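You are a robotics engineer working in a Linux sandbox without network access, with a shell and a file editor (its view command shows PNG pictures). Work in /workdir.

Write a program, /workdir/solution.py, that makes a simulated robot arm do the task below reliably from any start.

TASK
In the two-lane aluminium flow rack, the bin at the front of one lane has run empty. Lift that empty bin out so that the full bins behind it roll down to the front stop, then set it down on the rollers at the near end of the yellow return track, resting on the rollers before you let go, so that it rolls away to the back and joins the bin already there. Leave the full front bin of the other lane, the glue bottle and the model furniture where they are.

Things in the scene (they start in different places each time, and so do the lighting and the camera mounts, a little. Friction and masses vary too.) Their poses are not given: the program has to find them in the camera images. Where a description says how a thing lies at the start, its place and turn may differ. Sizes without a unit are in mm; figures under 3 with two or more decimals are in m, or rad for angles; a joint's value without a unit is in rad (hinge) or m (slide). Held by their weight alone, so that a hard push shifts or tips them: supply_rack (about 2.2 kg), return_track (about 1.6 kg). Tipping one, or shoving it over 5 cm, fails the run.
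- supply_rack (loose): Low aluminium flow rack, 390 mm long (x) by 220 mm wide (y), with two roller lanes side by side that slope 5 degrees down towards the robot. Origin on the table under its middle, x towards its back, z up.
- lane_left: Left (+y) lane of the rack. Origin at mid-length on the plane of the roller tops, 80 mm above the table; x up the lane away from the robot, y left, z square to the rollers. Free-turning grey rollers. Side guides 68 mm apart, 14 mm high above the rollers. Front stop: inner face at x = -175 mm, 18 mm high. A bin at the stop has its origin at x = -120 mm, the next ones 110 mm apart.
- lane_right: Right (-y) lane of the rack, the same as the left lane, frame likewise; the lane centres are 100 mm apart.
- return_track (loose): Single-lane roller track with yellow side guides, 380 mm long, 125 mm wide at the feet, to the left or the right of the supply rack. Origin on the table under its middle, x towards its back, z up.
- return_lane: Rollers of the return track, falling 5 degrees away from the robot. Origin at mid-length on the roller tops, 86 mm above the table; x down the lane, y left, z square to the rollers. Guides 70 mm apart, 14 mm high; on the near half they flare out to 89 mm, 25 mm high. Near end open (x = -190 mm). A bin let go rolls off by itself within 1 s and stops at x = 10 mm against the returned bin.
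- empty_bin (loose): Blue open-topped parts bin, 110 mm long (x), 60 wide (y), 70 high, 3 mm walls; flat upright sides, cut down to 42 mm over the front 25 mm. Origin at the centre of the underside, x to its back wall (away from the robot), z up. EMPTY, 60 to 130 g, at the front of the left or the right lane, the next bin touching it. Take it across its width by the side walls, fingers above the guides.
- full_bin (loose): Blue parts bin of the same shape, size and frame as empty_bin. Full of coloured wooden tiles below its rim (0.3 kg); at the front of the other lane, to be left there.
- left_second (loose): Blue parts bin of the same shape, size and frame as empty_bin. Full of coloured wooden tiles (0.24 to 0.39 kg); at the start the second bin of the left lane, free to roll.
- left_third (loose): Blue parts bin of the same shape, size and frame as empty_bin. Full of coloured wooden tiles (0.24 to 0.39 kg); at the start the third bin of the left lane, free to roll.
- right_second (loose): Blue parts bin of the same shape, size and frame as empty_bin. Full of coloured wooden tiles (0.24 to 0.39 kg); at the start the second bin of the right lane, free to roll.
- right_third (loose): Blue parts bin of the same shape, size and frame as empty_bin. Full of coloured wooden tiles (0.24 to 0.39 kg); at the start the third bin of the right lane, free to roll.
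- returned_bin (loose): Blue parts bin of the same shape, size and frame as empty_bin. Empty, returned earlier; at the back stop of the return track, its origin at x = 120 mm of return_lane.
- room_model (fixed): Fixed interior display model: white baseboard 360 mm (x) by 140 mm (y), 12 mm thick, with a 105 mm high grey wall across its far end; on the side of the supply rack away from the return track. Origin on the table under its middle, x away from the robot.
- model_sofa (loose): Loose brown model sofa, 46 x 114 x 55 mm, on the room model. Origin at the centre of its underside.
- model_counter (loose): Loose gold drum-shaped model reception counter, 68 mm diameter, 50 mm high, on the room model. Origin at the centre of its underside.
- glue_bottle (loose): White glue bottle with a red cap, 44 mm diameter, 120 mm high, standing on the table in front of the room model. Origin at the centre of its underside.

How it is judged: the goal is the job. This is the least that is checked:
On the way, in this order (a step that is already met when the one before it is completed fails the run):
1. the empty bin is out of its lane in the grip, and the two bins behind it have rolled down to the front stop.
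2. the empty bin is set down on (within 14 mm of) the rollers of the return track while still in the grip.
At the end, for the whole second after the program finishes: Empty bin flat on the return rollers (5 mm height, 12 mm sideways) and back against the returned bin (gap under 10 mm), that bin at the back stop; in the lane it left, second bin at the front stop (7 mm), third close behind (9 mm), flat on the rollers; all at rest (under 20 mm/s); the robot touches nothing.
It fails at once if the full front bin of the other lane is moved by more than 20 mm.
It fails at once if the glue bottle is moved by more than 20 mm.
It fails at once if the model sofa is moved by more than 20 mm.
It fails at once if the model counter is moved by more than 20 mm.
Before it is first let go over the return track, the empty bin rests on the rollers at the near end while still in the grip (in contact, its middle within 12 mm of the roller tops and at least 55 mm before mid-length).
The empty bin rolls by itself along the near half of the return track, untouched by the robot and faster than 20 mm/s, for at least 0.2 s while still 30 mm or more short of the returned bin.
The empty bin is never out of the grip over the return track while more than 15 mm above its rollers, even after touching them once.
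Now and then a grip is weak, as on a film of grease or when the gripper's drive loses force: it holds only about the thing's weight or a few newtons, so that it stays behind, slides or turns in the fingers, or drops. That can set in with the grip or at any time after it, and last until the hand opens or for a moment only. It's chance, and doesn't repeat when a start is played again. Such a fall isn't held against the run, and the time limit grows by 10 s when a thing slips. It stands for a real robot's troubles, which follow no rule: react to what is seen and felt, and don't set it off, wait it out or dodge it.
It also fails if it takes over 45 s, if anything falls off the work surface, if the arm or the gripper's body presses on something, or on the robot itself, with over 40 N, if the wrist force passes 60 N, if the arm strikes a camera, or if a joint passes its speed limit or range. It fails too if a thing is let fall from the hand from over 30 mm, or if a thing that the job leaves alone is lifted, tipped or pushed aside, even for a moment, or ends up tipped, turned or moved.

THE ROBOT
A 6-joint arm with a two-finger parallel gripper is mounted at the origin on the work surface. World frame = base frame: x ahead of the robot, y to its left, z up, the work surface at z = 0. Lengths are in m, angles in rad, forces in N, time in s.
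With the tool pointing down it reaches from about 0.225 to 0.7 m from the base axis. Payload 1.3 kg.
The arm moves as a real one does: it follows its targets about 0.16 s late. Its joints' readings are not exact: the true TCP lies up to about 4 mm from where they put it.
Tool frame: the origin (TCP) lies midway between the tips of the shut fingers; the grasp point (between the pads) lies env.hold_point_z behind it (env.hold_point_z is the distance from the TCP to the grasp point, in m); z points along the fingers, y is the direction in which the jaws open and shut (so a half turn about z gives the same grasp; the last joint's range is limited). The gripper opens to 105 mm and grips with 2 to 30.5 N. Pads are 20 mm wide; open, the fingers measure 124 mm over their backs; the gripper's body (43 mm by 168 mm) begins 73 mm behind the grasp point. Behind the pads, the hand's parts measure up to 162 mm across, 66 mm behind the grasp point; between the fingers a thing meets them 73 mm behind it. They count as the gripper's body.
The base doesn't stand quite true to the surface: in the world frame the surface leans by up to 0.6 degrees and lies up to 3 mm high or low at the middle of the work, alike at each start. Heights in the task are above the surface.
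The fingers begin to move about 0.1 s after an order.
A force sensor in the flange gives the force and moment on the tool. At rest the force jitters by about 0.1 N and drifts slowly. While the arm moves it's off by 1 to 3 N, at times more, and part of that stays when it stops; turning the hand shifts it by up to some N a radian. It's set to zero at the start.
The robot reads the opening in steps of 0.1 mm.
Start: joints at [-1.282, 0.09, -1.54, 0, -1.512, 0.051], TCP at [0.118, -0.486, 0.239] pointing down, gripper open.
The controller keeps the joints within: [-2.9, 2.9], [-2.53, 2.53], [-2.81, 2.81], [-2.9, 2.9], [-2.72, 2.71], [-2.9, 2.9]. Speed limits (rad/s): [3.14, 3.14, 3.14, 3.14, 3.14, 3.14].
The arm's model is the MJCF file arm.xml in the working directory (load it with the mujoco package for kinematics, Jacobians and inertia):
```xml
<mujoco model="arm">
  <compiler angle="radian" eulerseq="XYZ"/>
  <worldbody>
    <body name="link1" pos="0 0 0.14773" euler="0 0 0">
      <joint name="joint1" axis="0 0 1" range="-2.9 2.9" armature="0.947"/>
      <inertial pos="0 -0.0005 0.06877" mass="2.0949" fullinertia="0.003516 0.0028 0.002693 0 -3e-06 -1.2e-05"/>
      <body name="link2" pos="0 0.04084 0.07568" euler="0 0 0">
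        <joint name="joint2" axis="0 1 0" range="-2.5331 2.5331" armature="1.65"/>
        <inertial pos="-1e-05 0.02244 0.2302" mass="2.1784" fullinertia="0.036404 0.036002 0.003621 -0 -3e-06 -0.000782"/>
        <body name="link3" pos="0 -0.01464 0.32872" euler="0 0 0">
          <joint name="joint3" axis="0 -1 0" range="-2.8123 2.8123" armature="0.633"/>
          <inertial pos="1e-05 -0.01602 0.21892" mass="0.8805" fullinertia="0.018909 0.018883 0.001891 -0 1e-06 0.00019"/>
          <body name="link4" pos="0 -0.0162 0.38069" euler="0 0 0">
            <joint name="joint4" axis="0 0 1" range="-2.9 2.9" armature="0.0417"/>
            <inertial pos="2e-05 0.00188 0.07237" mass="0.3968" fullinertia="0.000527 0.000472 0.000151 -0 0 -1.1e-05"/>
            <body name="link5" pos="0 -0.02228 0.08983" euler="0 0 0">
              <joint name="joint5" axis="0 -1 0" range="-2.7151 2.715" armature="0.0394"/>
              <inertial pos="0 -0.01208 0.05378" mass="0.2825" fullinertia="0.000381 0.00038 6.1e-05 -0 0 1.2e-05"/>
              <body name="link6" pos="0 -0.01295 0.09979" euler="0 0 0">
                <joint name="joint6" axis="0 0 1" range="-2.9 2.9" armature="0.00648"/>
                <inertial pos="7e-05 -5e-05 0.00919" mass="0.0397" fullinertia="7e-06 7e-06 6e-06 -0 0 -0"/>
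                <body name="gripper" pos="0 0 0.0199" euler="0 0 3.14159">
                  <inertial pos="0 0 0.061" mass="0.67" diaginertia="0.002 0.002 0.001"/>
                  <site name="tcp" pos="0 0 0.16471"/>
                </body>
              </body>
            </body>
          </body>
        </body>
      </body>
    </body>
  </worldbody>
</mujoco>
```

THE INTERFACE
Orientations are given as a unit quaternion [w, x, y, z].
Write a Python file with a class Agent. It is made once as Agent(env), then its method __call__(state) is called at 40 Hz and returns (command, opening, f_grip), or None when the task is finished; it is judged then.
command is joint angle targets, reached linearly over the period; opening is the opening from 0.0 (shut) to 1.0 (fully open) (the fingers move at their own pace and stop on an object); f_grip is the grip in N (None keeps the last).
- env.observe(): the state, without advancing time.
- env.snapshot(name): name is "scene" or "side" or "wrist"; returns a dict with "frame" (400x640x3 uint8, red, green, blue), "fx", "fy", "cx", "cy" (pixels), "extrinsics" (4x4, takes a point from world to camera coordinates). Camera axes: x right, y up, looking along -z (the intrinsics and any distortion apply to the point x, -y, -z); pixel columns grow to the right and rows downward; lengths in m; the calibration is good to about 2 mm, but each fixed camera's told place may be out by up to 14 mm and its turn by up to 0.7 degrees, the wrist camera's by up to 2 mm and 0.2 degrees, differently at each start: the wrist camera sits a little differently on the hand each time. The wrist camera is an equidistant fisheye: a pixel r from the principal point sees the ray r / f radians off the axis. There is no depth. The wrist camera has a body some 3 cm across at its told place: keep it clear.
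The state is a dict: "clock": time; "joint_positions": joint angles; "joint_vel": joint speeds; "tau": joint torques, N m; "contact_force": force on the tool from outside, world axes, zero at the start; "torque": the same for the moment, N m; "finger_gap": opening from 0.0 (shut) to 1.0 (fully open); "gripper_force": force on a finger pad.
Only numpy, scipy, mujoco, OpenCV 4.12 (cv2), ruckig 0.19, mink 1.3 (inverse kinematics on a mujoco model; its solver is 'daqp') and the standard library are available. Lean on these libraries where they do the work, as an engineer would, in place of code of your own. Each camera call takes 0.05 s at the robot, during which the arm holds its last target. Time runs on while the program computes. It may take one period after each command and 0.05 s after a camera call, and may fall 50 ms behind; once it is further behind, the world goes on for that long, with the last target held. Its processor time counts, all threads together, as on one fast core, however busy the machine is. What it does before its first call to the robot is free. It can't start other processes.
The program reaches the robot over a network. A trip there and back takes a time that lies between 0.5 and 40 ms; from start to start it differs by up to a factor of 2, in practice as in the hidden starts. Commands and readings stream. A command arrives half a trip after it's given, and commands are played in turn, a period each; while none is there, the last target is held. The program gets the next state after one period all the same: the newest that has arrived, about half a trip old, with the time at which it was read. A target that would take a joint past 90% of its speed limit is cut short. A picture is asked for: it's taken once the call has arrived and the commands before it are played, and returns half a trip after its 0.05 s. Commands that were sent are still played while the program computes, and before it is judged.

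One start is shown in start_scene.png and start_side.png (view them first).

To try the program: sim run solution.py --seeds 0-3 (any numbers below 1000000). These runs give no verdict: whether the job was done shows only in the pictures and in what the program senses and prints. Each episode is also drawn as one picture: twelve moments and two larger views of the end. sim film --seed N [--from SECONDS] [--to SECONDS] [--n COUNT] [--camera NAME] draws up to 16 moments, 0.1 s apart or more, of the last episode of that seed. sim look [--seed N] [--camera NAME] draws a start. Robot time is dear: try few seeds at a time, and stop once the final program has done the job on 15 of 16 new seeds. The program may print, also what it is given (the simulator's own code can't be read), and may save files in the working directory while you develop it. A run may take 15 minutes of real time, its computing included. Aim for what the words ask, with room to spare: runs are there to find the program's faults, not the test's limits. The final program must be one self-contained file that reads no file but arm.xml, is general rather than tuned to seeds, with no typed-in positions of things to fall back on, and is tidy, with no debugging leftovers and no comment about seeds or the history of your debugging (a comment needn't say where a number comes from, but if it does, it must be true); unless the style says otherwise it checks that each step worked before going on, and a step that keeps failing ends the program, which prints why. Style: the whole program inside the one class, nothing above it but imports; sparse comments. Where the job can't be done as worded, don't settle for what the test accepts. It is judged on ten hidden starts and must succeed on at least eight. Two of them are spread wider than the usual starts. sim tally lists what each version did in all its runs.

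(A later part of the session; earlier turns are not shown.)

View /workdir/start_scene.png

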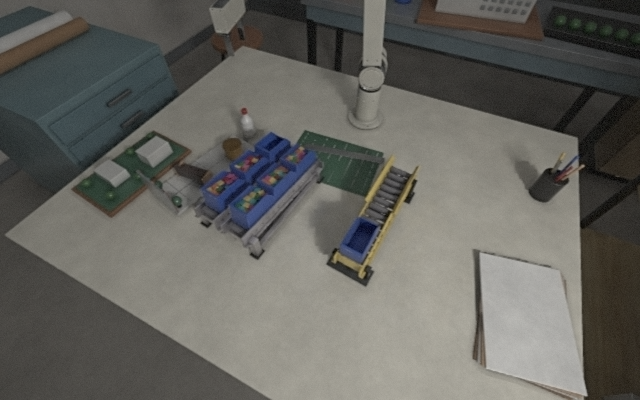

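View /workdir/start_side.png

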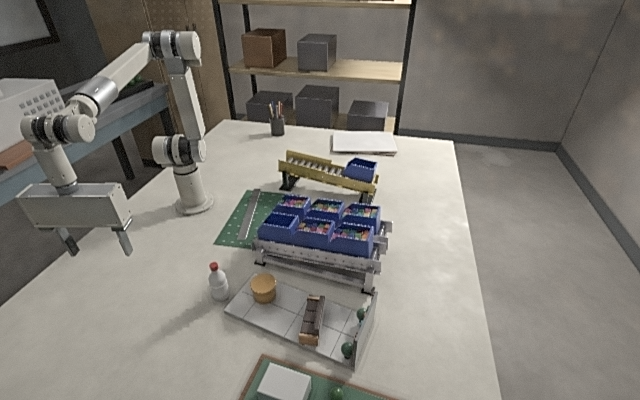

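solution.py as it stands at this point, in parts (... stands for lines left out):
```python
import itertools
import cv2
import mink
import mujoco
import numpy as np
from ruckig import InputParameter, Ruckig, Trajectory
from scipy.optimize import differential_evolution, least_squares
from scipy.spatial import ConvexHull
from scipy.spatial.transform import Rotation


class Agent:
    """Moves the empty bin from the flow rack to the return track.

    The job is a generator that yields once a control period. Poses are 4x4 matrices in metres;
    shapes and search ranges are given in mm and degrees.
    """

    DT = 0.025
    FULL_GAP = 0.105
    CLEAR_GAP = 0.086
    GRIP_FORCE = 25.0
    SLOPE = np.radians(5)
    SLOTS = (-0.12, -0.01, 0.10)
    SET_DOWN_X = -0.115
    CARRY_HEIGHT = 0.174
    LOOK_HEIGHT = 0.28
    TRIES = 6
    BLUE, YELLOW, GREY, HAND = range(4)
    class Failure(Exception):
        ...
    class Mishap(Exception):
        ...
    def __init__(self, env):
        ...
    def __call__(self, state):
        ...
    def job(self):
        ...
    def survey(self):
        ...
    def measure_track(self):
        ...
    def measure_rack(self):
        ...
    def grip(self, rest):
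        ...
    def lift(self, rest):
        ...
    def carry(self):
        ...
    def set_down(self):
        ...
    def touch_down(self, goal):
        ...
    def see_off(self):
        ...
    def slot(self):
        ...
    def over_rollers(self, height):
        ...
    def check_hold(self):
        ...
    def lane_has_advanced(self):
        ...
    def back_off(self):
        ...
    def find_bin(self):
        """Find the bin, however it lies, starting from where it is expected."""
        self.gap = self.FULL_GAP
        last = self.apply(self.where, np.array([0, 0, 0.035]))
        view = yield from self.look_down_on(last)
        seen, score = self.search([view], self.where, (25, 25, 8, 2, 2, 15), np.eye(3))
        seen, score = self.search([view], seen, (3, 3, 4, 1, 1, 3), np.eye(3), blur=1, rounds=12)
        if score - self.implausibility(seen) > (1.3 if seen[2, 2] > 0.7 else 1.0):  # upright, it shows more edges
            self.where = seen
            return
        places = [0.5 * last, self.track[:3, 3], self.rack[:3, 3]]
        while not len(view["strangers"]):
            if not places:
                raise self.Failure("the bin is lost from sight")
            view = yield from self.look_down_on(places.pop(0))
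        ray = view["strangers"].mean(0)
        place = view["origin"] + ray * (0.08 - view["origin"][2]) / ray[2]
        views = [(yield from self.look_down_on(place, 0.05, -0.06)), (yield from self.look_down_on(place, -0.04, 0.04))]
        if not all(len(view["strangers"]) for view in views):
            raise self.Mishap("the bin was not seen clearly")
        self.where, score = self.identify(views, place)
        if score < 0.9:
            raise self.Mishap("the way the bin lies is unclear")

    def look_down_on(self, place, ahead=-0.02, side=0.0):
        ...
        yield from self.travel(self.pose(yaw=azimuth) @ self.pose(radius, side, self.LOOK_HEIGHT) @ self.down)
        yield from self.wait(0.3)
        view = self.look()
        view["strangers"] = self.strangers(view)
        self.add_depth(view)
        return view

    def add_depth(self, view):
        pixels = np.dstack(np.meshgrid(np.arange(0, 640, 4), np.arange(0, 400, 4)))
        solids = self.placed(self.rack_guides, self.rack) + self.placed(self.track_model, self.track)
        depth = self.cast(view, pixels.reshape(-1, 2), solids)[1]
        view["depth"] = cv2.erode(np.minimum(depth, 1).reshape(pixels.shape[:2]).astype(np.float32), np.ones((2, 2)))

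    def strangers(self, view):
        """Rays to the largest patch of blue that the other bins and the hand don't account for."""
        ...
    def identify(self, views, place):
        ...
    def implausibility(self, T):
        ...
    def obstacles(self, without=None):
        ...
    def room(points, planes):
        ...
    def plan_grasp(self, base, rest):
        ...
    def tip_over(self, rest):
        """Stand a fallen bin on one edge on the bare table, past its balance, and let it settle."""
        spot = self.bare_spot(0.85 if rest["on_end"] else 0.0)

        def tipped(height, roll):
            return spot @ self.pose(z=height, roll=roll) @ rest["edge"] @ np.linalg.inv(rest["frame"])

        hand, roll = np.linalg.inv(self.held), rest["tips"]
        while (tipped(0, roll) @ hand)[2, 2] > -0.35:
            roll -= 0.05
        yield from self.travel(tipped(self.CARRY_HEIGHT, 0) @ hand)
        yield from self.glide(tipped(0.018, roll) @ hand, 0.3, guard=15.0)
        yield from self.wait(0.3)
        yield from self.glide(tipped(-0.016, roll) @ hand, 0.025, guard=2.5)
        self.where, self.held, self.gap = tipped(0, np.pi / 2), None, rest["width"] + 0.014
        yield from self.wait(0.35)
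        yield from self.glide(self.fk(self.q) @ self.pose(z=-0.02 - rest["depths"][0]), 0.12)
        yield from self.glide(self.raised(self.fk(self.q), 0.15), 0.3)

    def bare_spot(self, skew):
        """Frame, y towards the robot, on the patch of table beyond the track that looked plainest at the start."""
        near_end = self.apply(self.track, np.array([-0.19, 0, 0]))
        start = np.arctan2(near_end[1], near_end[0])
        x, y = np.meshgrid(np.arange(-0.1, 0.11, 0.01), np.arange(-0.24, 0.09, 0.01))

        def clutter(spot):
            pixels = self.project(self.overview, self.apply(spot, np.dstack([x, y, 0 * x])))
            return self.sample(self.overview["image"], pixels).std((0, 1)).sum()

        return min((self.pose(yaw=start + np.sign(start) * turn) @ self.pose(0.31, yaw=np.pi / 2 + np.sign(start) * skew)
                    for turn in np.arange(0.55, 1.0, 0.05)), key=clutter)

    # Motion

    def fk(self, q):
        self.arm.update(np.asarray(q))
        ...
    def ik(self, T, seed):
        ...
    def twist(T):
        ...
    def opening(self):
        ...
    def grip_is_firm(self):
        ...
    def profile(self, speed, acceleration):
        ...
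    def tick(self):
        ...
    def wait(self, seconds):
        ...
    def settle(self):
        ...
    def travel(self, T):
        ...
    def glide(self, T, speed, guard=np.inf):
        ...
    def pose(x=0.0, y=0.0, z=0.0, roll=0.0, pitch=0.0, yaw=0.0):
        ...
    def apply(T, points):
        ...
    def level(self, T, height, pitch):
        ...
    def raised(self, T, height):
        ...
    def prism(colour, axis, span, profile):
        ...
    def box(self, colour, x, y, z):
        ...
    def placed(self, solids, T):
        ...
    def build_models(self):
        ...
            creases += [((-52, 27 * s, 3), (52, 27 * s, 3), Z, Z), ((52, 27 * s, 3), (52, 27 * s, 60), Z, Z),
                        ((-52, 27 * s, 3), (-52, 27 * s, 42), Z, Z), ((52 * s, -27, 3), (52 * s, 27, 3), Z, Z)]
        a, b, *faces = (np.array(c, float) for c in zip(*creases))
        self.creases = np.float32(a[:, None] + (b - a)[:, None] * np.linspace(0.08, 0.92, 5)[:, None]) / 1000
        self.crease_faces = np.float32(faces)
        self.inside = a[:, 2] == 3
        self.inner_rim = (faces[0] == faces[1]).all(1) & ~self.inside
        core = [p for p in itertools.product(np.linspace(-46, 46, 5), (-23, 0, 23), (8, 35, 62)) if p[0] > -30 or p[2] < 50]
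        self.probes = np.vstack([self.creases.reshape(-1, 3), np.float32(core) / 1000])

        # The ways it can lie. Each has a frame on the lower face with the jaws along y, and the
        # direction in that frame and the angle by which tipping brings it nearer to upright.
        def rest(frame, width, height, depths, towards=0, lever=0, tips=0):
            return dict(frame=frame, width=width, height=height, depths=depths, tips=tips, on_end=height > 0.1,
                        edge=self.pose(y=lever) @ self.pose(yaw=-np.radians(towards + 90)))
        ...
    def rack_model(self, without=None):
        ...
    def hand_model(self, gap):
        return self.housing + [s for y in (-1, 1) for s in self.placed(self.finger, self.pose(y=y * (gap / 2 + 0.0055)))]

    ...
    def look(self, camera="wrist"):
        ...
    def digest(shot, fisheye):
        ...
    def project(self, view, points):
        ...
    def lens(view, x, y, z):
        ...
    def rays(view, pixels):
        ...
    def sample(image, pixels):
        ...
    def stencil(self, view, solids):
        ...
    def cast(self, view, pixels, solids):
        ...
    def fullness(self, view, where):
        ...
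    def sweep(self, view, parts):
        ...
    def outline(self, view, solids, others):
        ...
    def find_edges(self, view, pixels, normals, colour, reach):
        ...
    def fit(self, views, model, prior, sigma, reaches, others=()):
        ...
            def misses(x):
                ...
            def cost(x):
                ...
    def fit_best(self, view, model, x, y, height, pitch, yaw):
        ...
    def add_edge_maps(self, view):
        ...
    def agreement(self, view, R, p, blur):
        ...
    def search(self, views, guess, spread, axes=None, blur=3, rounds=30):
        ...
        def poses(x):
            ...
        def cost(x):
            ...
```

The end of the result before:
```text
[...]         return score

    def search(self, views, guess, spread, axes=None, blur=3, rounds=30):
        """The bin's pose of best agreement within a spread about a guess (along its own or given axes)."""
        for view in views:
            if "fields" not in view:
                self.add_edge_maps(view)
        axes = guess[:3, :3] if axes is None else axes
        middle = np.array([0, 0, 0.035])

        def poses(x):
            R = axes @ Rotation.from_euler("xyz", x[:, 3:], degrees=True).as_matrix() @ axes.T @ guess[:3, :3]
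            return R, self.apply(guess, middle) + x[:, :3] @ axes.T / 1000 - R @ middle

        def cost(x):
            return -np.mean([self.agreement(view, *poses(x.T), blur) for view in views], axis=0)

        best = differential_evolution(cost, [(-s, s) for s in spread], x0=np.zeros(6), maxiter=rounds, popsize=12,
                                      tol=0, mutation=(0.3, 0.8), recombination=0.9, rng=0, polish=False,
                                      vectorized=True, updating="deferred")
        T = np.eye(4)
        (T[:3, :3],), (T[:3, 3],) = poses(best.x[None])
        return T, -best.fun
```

```bash
cd /workdir; python - <<'E'
s=open('solution.py').read()
def rep(a,b):
    global s
    assert s.count(a)==1,(a,s.count(a));s=s.replace(a,b)
rep('''        yield from self.glide(tipped(0.018, roll) @ hand, 0.3, guard=15.0)
''','''        if (yield from self.glide(tipped(0.018, roll) @ hand, 0.3, guard=15.0)):
            raise self.Failure("the hand met something while turning the fallen bin over")
''')
rep('''        return min((self.pose(yaw=start + np.sign(start) * turn) @ self.pose(0.31, yaw=np.pi / 2 + np.sign(start) * skew)
''','''        away = np.sign(start)
        return min((self.pose(yaw=start + away * turn) @ self.pose(0.31, yaw=np.pi / 2 + away * skew)
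''')
rep('''(8, 35, 62)) if p[0] > -30 or p[2] < 50]''','''(8, 35, 62))
                if p[0] > -30 or p[2] < 50]''')
rep('''        return self.housing + [s for y in (-1, 1) for s in self.placed(self.finger, self.pose(y=y * (gap / 2 + 0.0055)))]''',
'''        y = gap / 2 + 0.0055
        return self.housing + self.placed(self.finger, self.pose(y=y)) + self.placed(self.finger, self.pose(y=-y))''')
rep('''    def add_depth(self, view):
''','''    def add_depth(self, view):
        """Coarse distances to the guides and the track, which may hide part of a fallen bin."""
''')
rep("shapes and search ranges are given in mm and degrees.","solids' sizes and the six-number spreads of fits and searches are in mm and degrees.")
open('solution.py','w').write(s)
E
awk 'length>120{print FILENAME": "FNR}' solution.py
(cat solution.py devtail.py; echo "
SUFFIX='w'
def inject(s,r):
    if 'back_off' in s.names: s.inj=1
    return (r[0],.58,r[2]) if 'lift' in s.names and not s.inj else r") > dev.py; sim run dev.py --seeds 9,19 | grep -v printed
```

```text
seed 9: ran (29.82 s, 1.08 s of it while the program computed)
  peaks (forces smoothed over 0.04 s; joint_speed as a share of its limit): {'wrist_N': 6.83, 'joint_speed': 0.54}
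    tag 56533
    2.38 #2 measure_track [494.  251.   84.1  -0.    5.    6.2] 0.79 
    3.88 #3 measure_rack [ 545.2 -111.6   82.6    0.2   -5.1    4.1] 0.74 
    4.87 #4 measure_rack [421.9 -70.3  71.4   0.2  -5.2   3.7] 0.81 
    7.44 hold [ 5.1 50.7 -0.4] Fg 0.0
    Trying again: the bin did not come up with the hand
    10.52 #7 find_bin [422.  -70.8  64.7  -0.1  -4.6   4.1] 1.59 
    10.52 #7 find_bin [423.9 -70.7  68.6   0.1  -5.6   4.5] 1.38 
    14.03 hold [ 6.1 47.6 -0.6] Fg 5.0
    Trying again: the bin did not come up with the hand
    17.16 #10 find_bin [421.6 -69.9  63.9   0.7  -4.1   4.2] 1.58 
    17.16 #10 find_bin [421.3 -71.1  67.8   0.1  -3.7   5. ] 1.39 
    25.37 touch True [-113.7    1.1    2.     0.2    0.2    0.1]
    27.65 #18 see_off [507.  252.2  80.3  -0.3   4.    5.5] 0.62 [13.4 -0.2 -2.7 -0.2 -1.  -0.6]
    28.41 #19 see_off [507.2 251.8  79.9  -0.1   4.    6.2] 0.65 [13.6 -0.6 -3.  -0.  -1.   0. ]
    Done: the empty bin has joined the returned bin.
seed 19: ran (22.93 s, 0.8 s of it while the program computed)
  peaks (forces smoothed over 0.04 s; joint_speed as a share of its limit): {'wrist_N': 7.19, 'joint_speed': 0.54}
    tag 93431
    2.36 #2 measure_track [509.9 218.6  84.1  -0.1   4.9  -0.1] 0.78 
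    3.73 #3 measure_rack [553.1 -67.   81.6   0.3  -5.1  -8.4] 0.74 
    4.79 #4 measure_rack [428.5 -98.5  70.5   0.5  -5.1  -9.9] 0.74 
    7.35 hold [ 5.5 50.5 -0.6] Fg 0.0
    Trying again: the bin did not come up with the hand
    10.36 #7 find_bin [428.2 -97.1  63.   -0.2  -5.1  -7.7] 1.59 
    10.36 #7 find_bin [430.6 -97.8  66.5  -0.6  -6.2  -8.4] 1.52 
    13.18 hold [ 5.7 33.5 -1.4] Fg 25.0
    13.91 hold [ 5.9 34.  -1.5] Fg 25.0
    17.40 hold [ 4.6 33.8 -1.2] Fg 25.0
    18.55 hold [ 5.1 33.8 -0.7] Fg 25.0
    18.55 touch True [-113.3    1.     1.9    0.1   -0.6   -0.1]
    20.80 #15 see_off [523.7 221.8  80.    0.6   4.   -0.1] 0.67 [14.2  3.2 -3.   0.7 -0.9  0. ]
    21.57 #16 see_off [523.8 221.5  79.9   0.1   4.3  -0.4] 0.67 [14.3  2.9 -3.   0.2 -0.6 -0.3]
    Done: the empty bin has joined the returned bin.
seed 9 drawn, picture: /workdir/pics/film_47_9.png
seed 19 drawn, picture: /workdir/pics/film_47_19.png
2 run
```

```bash
cd /workdir; sed -i 's/(25, 25, 8, 2, 2, 15)/(25, 25, 4, 2, 2, 15)/; s/(3, 3, 4, 1, 1, 3)/(3, 3, 2, 1, 1, 3)/' solution.py; sim run solution.py --seeds 5000-5015 | grep -v "printed"
```

```text
seed 5000: ran (16.22 s, 0.67 s of it while the program computed)
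  peaks (forces smoothed over 0.04 s; joint_speed as a share of its limit): {'wrist_N': 6.27, 'joint_speed': 0.54}
    Done: the empty bin has joined the returned bin.
seed 5001: ran (15.62 s, 0.72 s of it while the program computed)
  peaks (forces smoothed over 0.04 s; joint_speed as a share of its limit): {'wrist_N': 6.96, 'joint_speed': 0.51}
    Done: the empty bin has joined the returned bin.
seed 5002: ran (16.54 s, 0.72 s of it while the program computed)
  peaks (forces smoothed over 0.04 s; joint_speed as a share of its limit): {'wrist_N': 6.89, 'joint_speed': 0.54}
    Done: the empty bin has joined the returned bin.
seed 5003: ran (15.97 s, 0.66 s of it while the program computed)
  peaks (forces smoothed over 0.04 s; joint_speed as a share of its limit): {'wrist_N': 7.02, 'joint_speed': 0.53}
    Done: the empty bin has joined the returned bin.
seed 5004: ran (15.52 s, 0.63 s of it while the program computed)
  peaks (forces smoothed over 0.04 s; joint_speed as a share of its limit): {'wrist_N': 5.79, 'joint_speed': 0.53}
    Done: the empty bin has joined the returned bin.
seed 5005: ran (15.72 s, 0.66 s of it while the program computed)
  peaks (forces smoothed over 0.04 s; joint_speed as a share of its limit): {'wrist_N': 6.82, 'joint_speed': 0.53}
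    Done: the empty bin has joined the returned bin.
seed 5006: ran (15.63 s, 0.63 s of it while the program computed)
  peaks (forces smoothed over 0.04 s; joint_speed as a share of its limit): {'wrist_N': 6.08, 'joint_speed': 0.51}
    Done: the empty bin has joined the returned bin.
seed 5007: ran (16.79 s, 0.63 s of it while the program computed)
  peaks (forces smoothed over 0.04 s; joint_speed as a share of its limit): {'wrist_N': 7.12, 'joint_speed': 0.54}
    Done: the empty bin has joined the returned bin.
seed 5008: ran (16.46 s, 0.62 s of it while the program computed)
  peaks (forces smoothed over 0.04 s; joint_speed as a share of its limit): {'wrist_N': 7.57, 'joint_speed': 0.58}
    Done: the empty bin has joined the returned bin.
seed 5009: ran (22.62 s, 0.83 s of it while the program computed)
  peaks (forces smoothed over 0.04 s; joint_speed as a share of its limit): {'wrist_N': 6.36, 'joint_speed': 0.54}
    Trying again: the bin did not come up with the hand
    Done: the empty bin has joined the returned bin.
seed 5010: ran (16.65 s, 0.64 s of it while the program computed)
  peaks (forces smoothed over 0.04 s; joint_speed as a share of its limit): {'wrist_N': 8.38, 'joint_speed': 0.54}
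    Done: the empty bin has joined the returned bin.
seed 5011: ran (15.45 s, 0.6 s of it while the program computed)
  peaks (forces smoothed over 0.04 s; joint_speed as a share of its limit): {'wrist_N': 7.13, 'joint_speed': 0.52}
    Done: the empty bin has joined the returned bin.
seed 5012: ran (16.22 s, 0.66 s of it while the program computed)
  peaks (forces smoothed over 0.04 s; joint_speed as a share of its limit): {'wrist_N': 6.35, 'joint_speed': 0.54}
    Done: the empty bin has joined the returned bin.
seed 5013: ran (22.63 s, 0.84 s of it while the program computed)
  peaks (forces smoothed over 0.04 s; joint_speed as a share of its limit): {'wrist_N': 6.83, 'joint_speed': 0.54}
    Trying again: the bin did not come up with the hand
    Done: the empty bin has joined the returned bin.
seed 5014: ran (16.32 s, 0.63 s of it while the program computed)
  peaks (forces smoothed over 0.04 s; joint_speed as a share of its limit): {'wrist_N': 5.34, 'joint_speed': 0.54}
    Done: the empty bin has joined the returned bin.
seed 5015: ran (22.45 s, 0.84 s of it while the program computed)
  peaks (forces smoothed over 0.04 s; joint_speed as a share of its limit): {'wrist_N': 6.0, 'joint_speed': 0.54}
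    Trying again: the bin did not come up with the hand
    Done: the empty bin has joined the returned bin.
seed 5000 drawn, picture: /workdir/pics/film_63_5000.png
seed 5001 drawn, picture: /workdir/pics/film_63_5001.png
seed 5002 drawn, picture: /workdir/pics/film_63_5002.png
seed 5003 drawn, picture: /workdir/pics/film_63_5003.png
seed 5004 drawn, picture: /workdir/pics/film_63_5004.png
seed 5005 drawn, picture: /workdir/pics/film_63_5005.png
seed 5006 drawn, picture: /workdir/pics/film_63_5006.png
seed 5007 drawn, picture: /workdir/pics/film_63_5007.png
seed 5008 drawn, picture: /workdir/pics/film_63_5008.png
seed 5009 drawn, picture: /workdir/pics/film_63_5009.png
seed 5010 drawn, picture: /workdir/pics/film_63_5010.png
seed 5011 drawn, picture: /workdir/pics/film_63_5011.png
seed 5012 drawn, picture: /workdir/pics/film_63_5012.png
seed 5013 drawn, picture: /workdir/pics/film_63_5013.png
seed 5014 drawn, picture: /workdir/pics/film_63_5014.png
seed 5015 drawn, picture: /workdir/pics/film_63_5015.png
16 run
```

```bash
cd /workdir; python - <<'E'
import cv2,numpy as np
I=[cv2.imread(f'pics/film_63_{s}.png') for s in range(5000,5016)]
t=[]
for s,i in zip(range(5000,5016),I):
    a=cv2.resize(i[675+110:675+400,600+170:600+470],None,fx=1.5,fy=1.5,interpolation=cv2.INTER_CUBIC);cv2.putText(a,str(s),(5,20),0,.7,(0,255,255),2);t.append(a)
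cv2.imwrite('m.png',np.vstack([np.hstack(t[i:i+4]) for i in range(0,16,4)]))
t=[cv2.resize(i[675:675+320,0:600],None,fx=.78,fy=.78,interpolation=cv2.INTER_AREA) for i in I]
cv2.imwrite('m2.png',np.vstack([np.hstack(t[i:i+4]) for i in range(0,16,4)]))
E
sim film --seed 5009 --from 6 --to 18 --n 16 --camera wrist; sim tally | tail -8
```

View /workdir/m.png

View /workdir/m2.png

```text
picture: /workdir/pics/part_3_5009.png
version 15, dev.py: 1 runs, on seeds 17; peak wrist force 7 N, highest fall 47 mm, largest shift of a thing to be left alone 1 mm
version 16, dev.py: 2 runs, on seeds 13,16; peak wrist force 11 N, highest fall 63 mm, largest shift of a thing to be left alone 1 mm
version 17, dev.py: 1 runs, on seeds 11; peak wrist force 5 N, highest fall 45 mm, largest shift of a thing to be left alone 1 mm
version 18, dev.py: 1 runs, on seeds 15; peak wrist force 13 N, highest fall 39 mm, largest shift of a thing to be left alone 1 mm
version 19, dev.py: 1 runs, on seeds 18; peak wrist force 6 N, highest fall 0 mm, largest shift of a thing to be left alone 0 mm
version 20, dev.py: 12 runs, on seeds 100-111; peak wrist force 8 N, highest fall 0 mm, largest shift of a thing to be left alone 1 mm
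version 21, dev.py: 2 runs, on seeds 9,19; peak wrist force 7 N, highest fall 0 mm, largest shift of a thing to be left alone 2 mm
version 22, solution.py as it stands: 16 runs, on seeds 5000-5015; peak wrist force 8 N, highest fall 0 mm, largest shift of a thing to be left alone 1 mm
```

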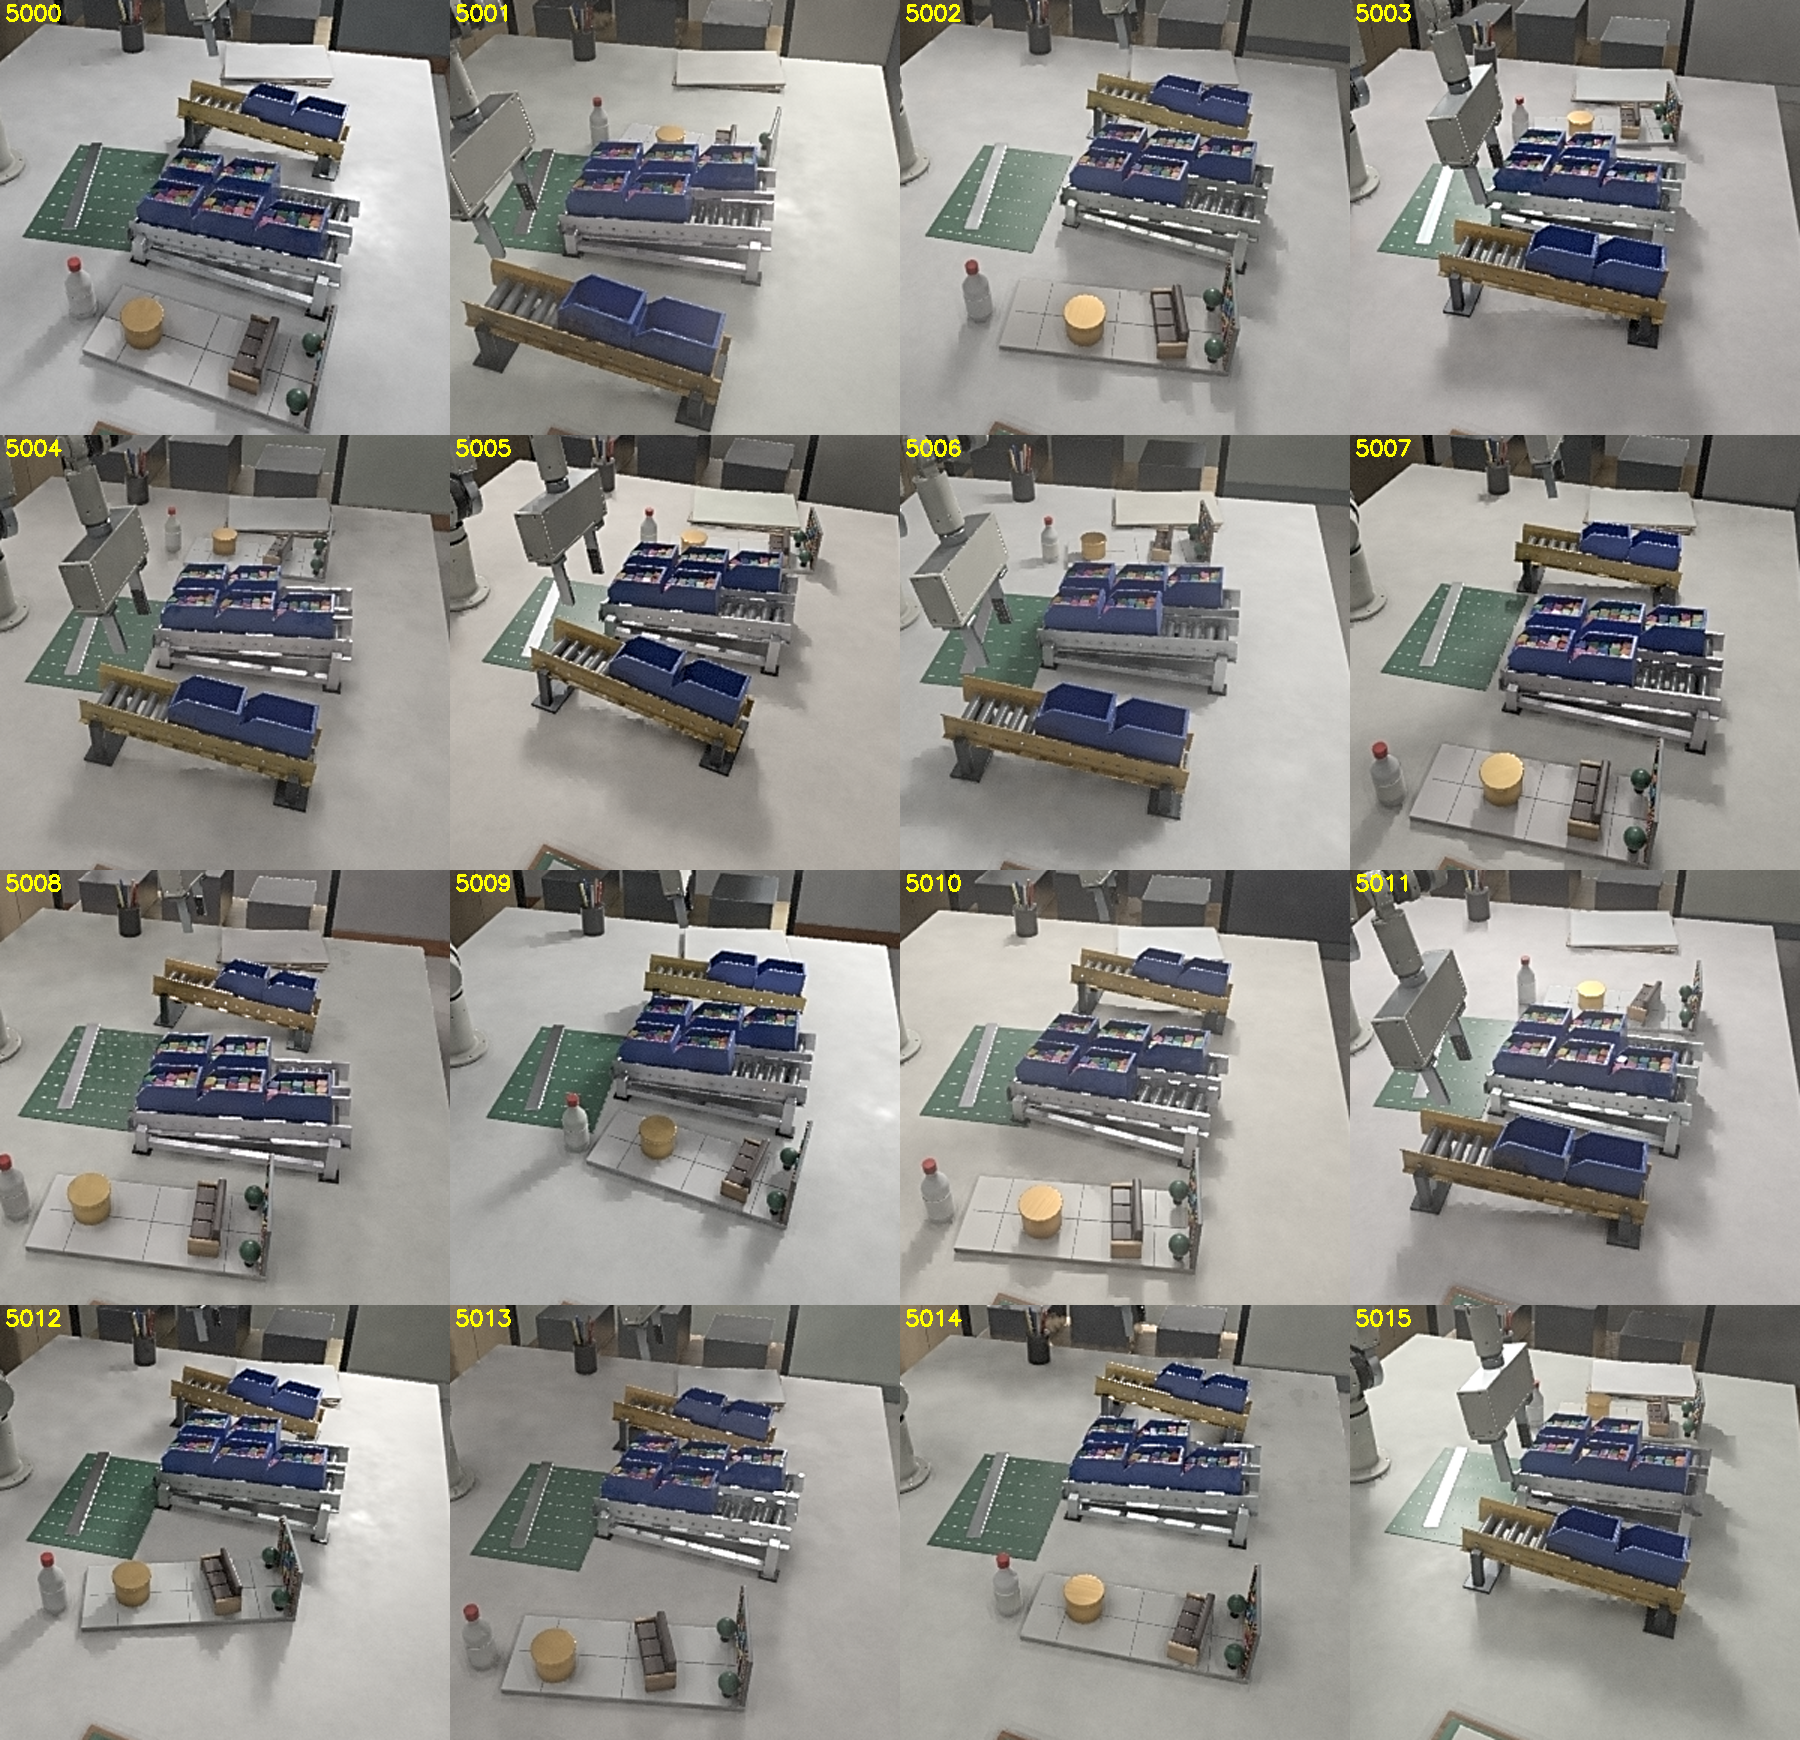

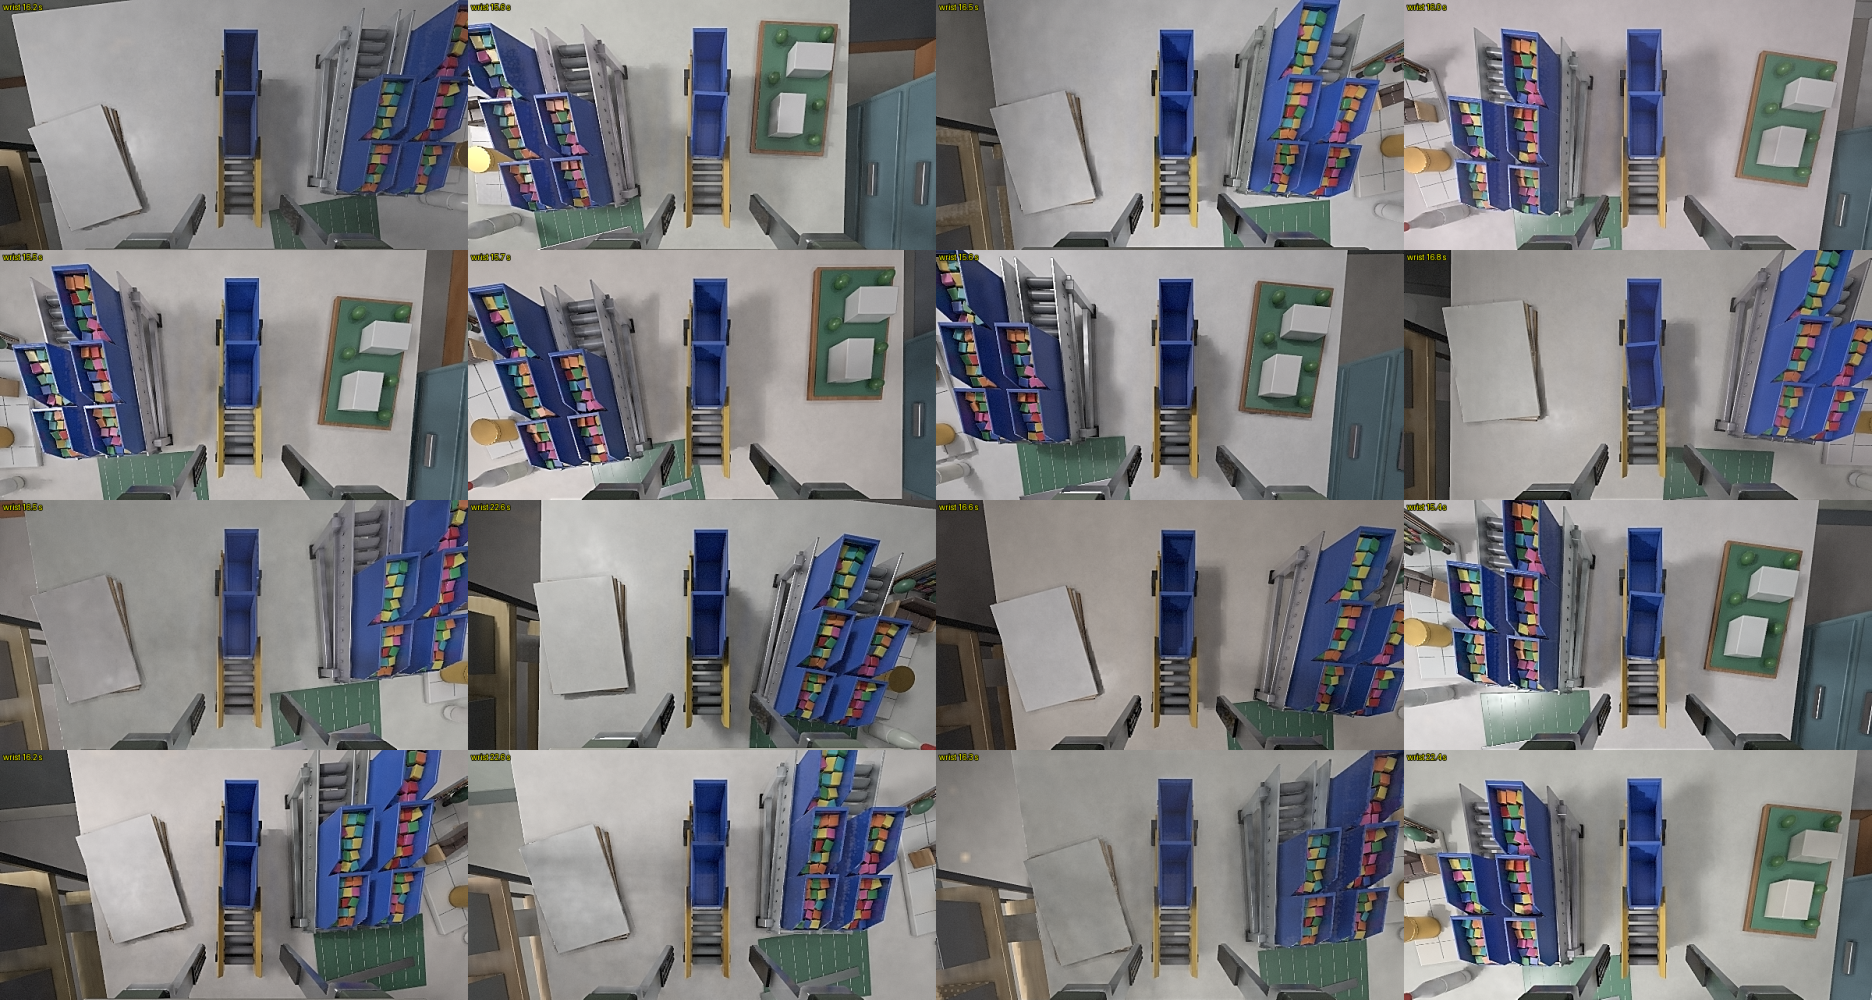

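View /workdir/pics/part_3_5009.png

```bash
cd /workdir; sim tally; rm -rf d __pycache__ t[0-9]*.py dev.py devtail.py inj.py ext.py vis.py tools.py drop.py probe*.py m.png m2.png; ls; grep -nE "seed|dbg|pickle|open\(" solution.py
```

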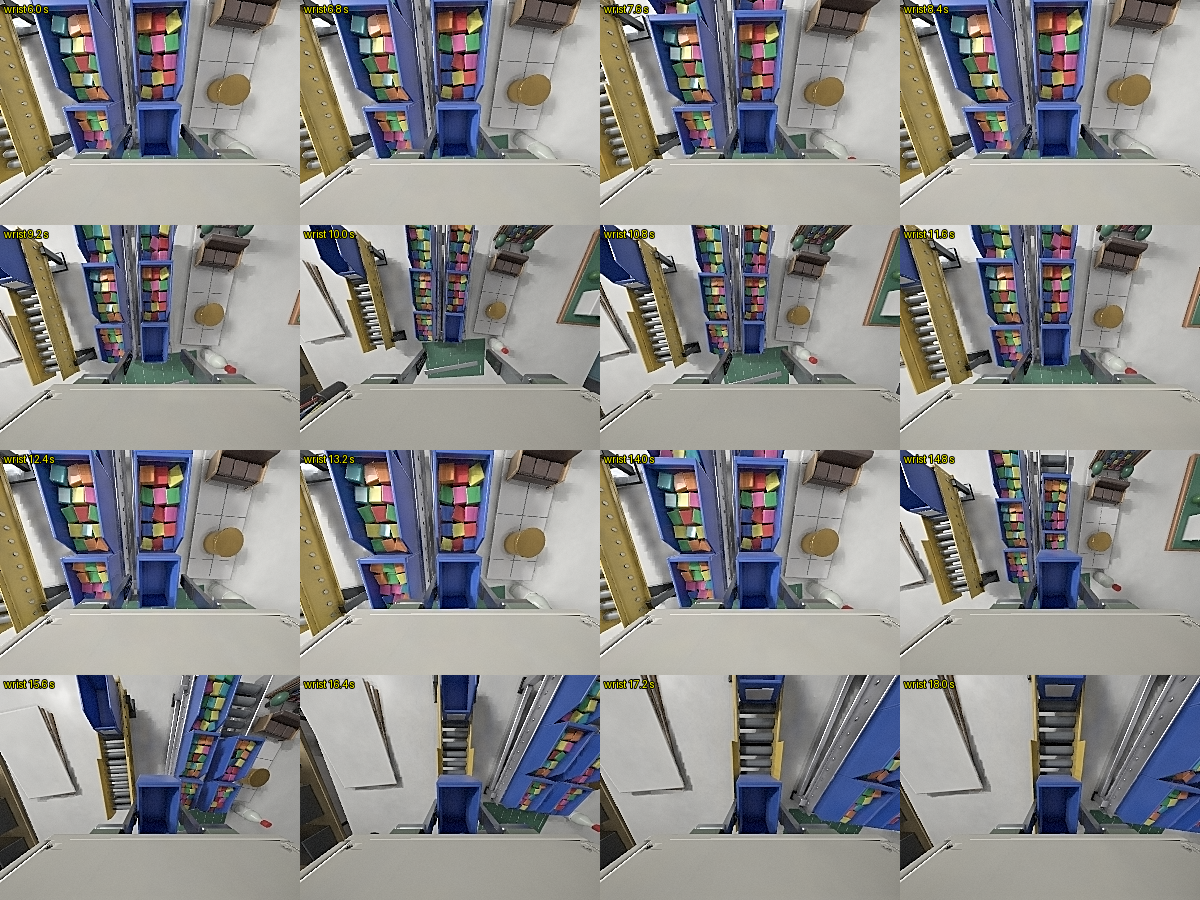

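```text
versions 1-10: 22 runs
version 11, dev.py: 2 runs, on seeds 14-15; peak wrist force 5 N, highest fall 48 mm, largest shift of a thing to be left alone 1 mm
version 12, dev.py: 1 runs, on seeds 10; peak wrist force 8 N, highest fall 15 mm, largest shift of a thing to be left alone 0 mm
version 13, dev.py: 1 runs, on seeds 14; peak wrist force 7 N, highest fall 53 mm, largest shift of a thing to be left alone 0 mm
version 14, dev.py: 1 runs, on seeds 16; peak wrist force 13 N, highest fall 59 mm, largest shift of a thing to be left alone 1 mm
version 15, dev.py: 1 runs, on seeds 17; peak wrist force 7 N, highest fall 47 mm, largest shift of a thing to be left alone 1 mm
version 16, dev.py: 2 runs, on seeds 13,16; peak wrist force 11 N, highest fall 63 mm, largest shift of a thing to be left alone 1 mm
version 17, dev.py: 1 runs, on seeds 11; peak wrist force 5 N, highest fall 45 mm, largest shift of a thing to be left alone 1 mm
version 18, dev.py: 1 runs, on seeds 15; peak wrist force 13 N, highest fall 39 mm, largest shift of a thing to be left alone 1 mm
version 19, dev.py: 1 runs, on seeds 18; peak wrist force 6 N, highest fall 0 mm, largest shift of a thing to be left alone 0 mm
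version 20, dev.py: 12 runs, on seeds 100-111; peak wrist force 8 N, highest fall 0 mm, largest shift of a thing to be left alone 1 mm
version 21, dev.py: 2 runs, on seeds 9,19; peak wrist force 7 N, highest fall 0 mm, largest shift of a thing to be left alone 2 mm
version 22, solution.py as it stands: 16 runs, on seeds 5000-5015; peak wrist force 8 N, highest fall 0 mm, largest shift of a thing to be left alone 1 mm
arm.xml
pics
solution.py
start_scene.png
start_side.png
431:    def ik(self, T, seed):
432:        self.arm.update(seed)
482:        seed = np.array([np.arctan2(T[1, 3], T[0, 3]), 0.1, -1.6, 0, -1.45, np.clip(self.twist(T), -2.8, 2.8)])
483:        start, goal = self.q, self.ik(T, seed)
```

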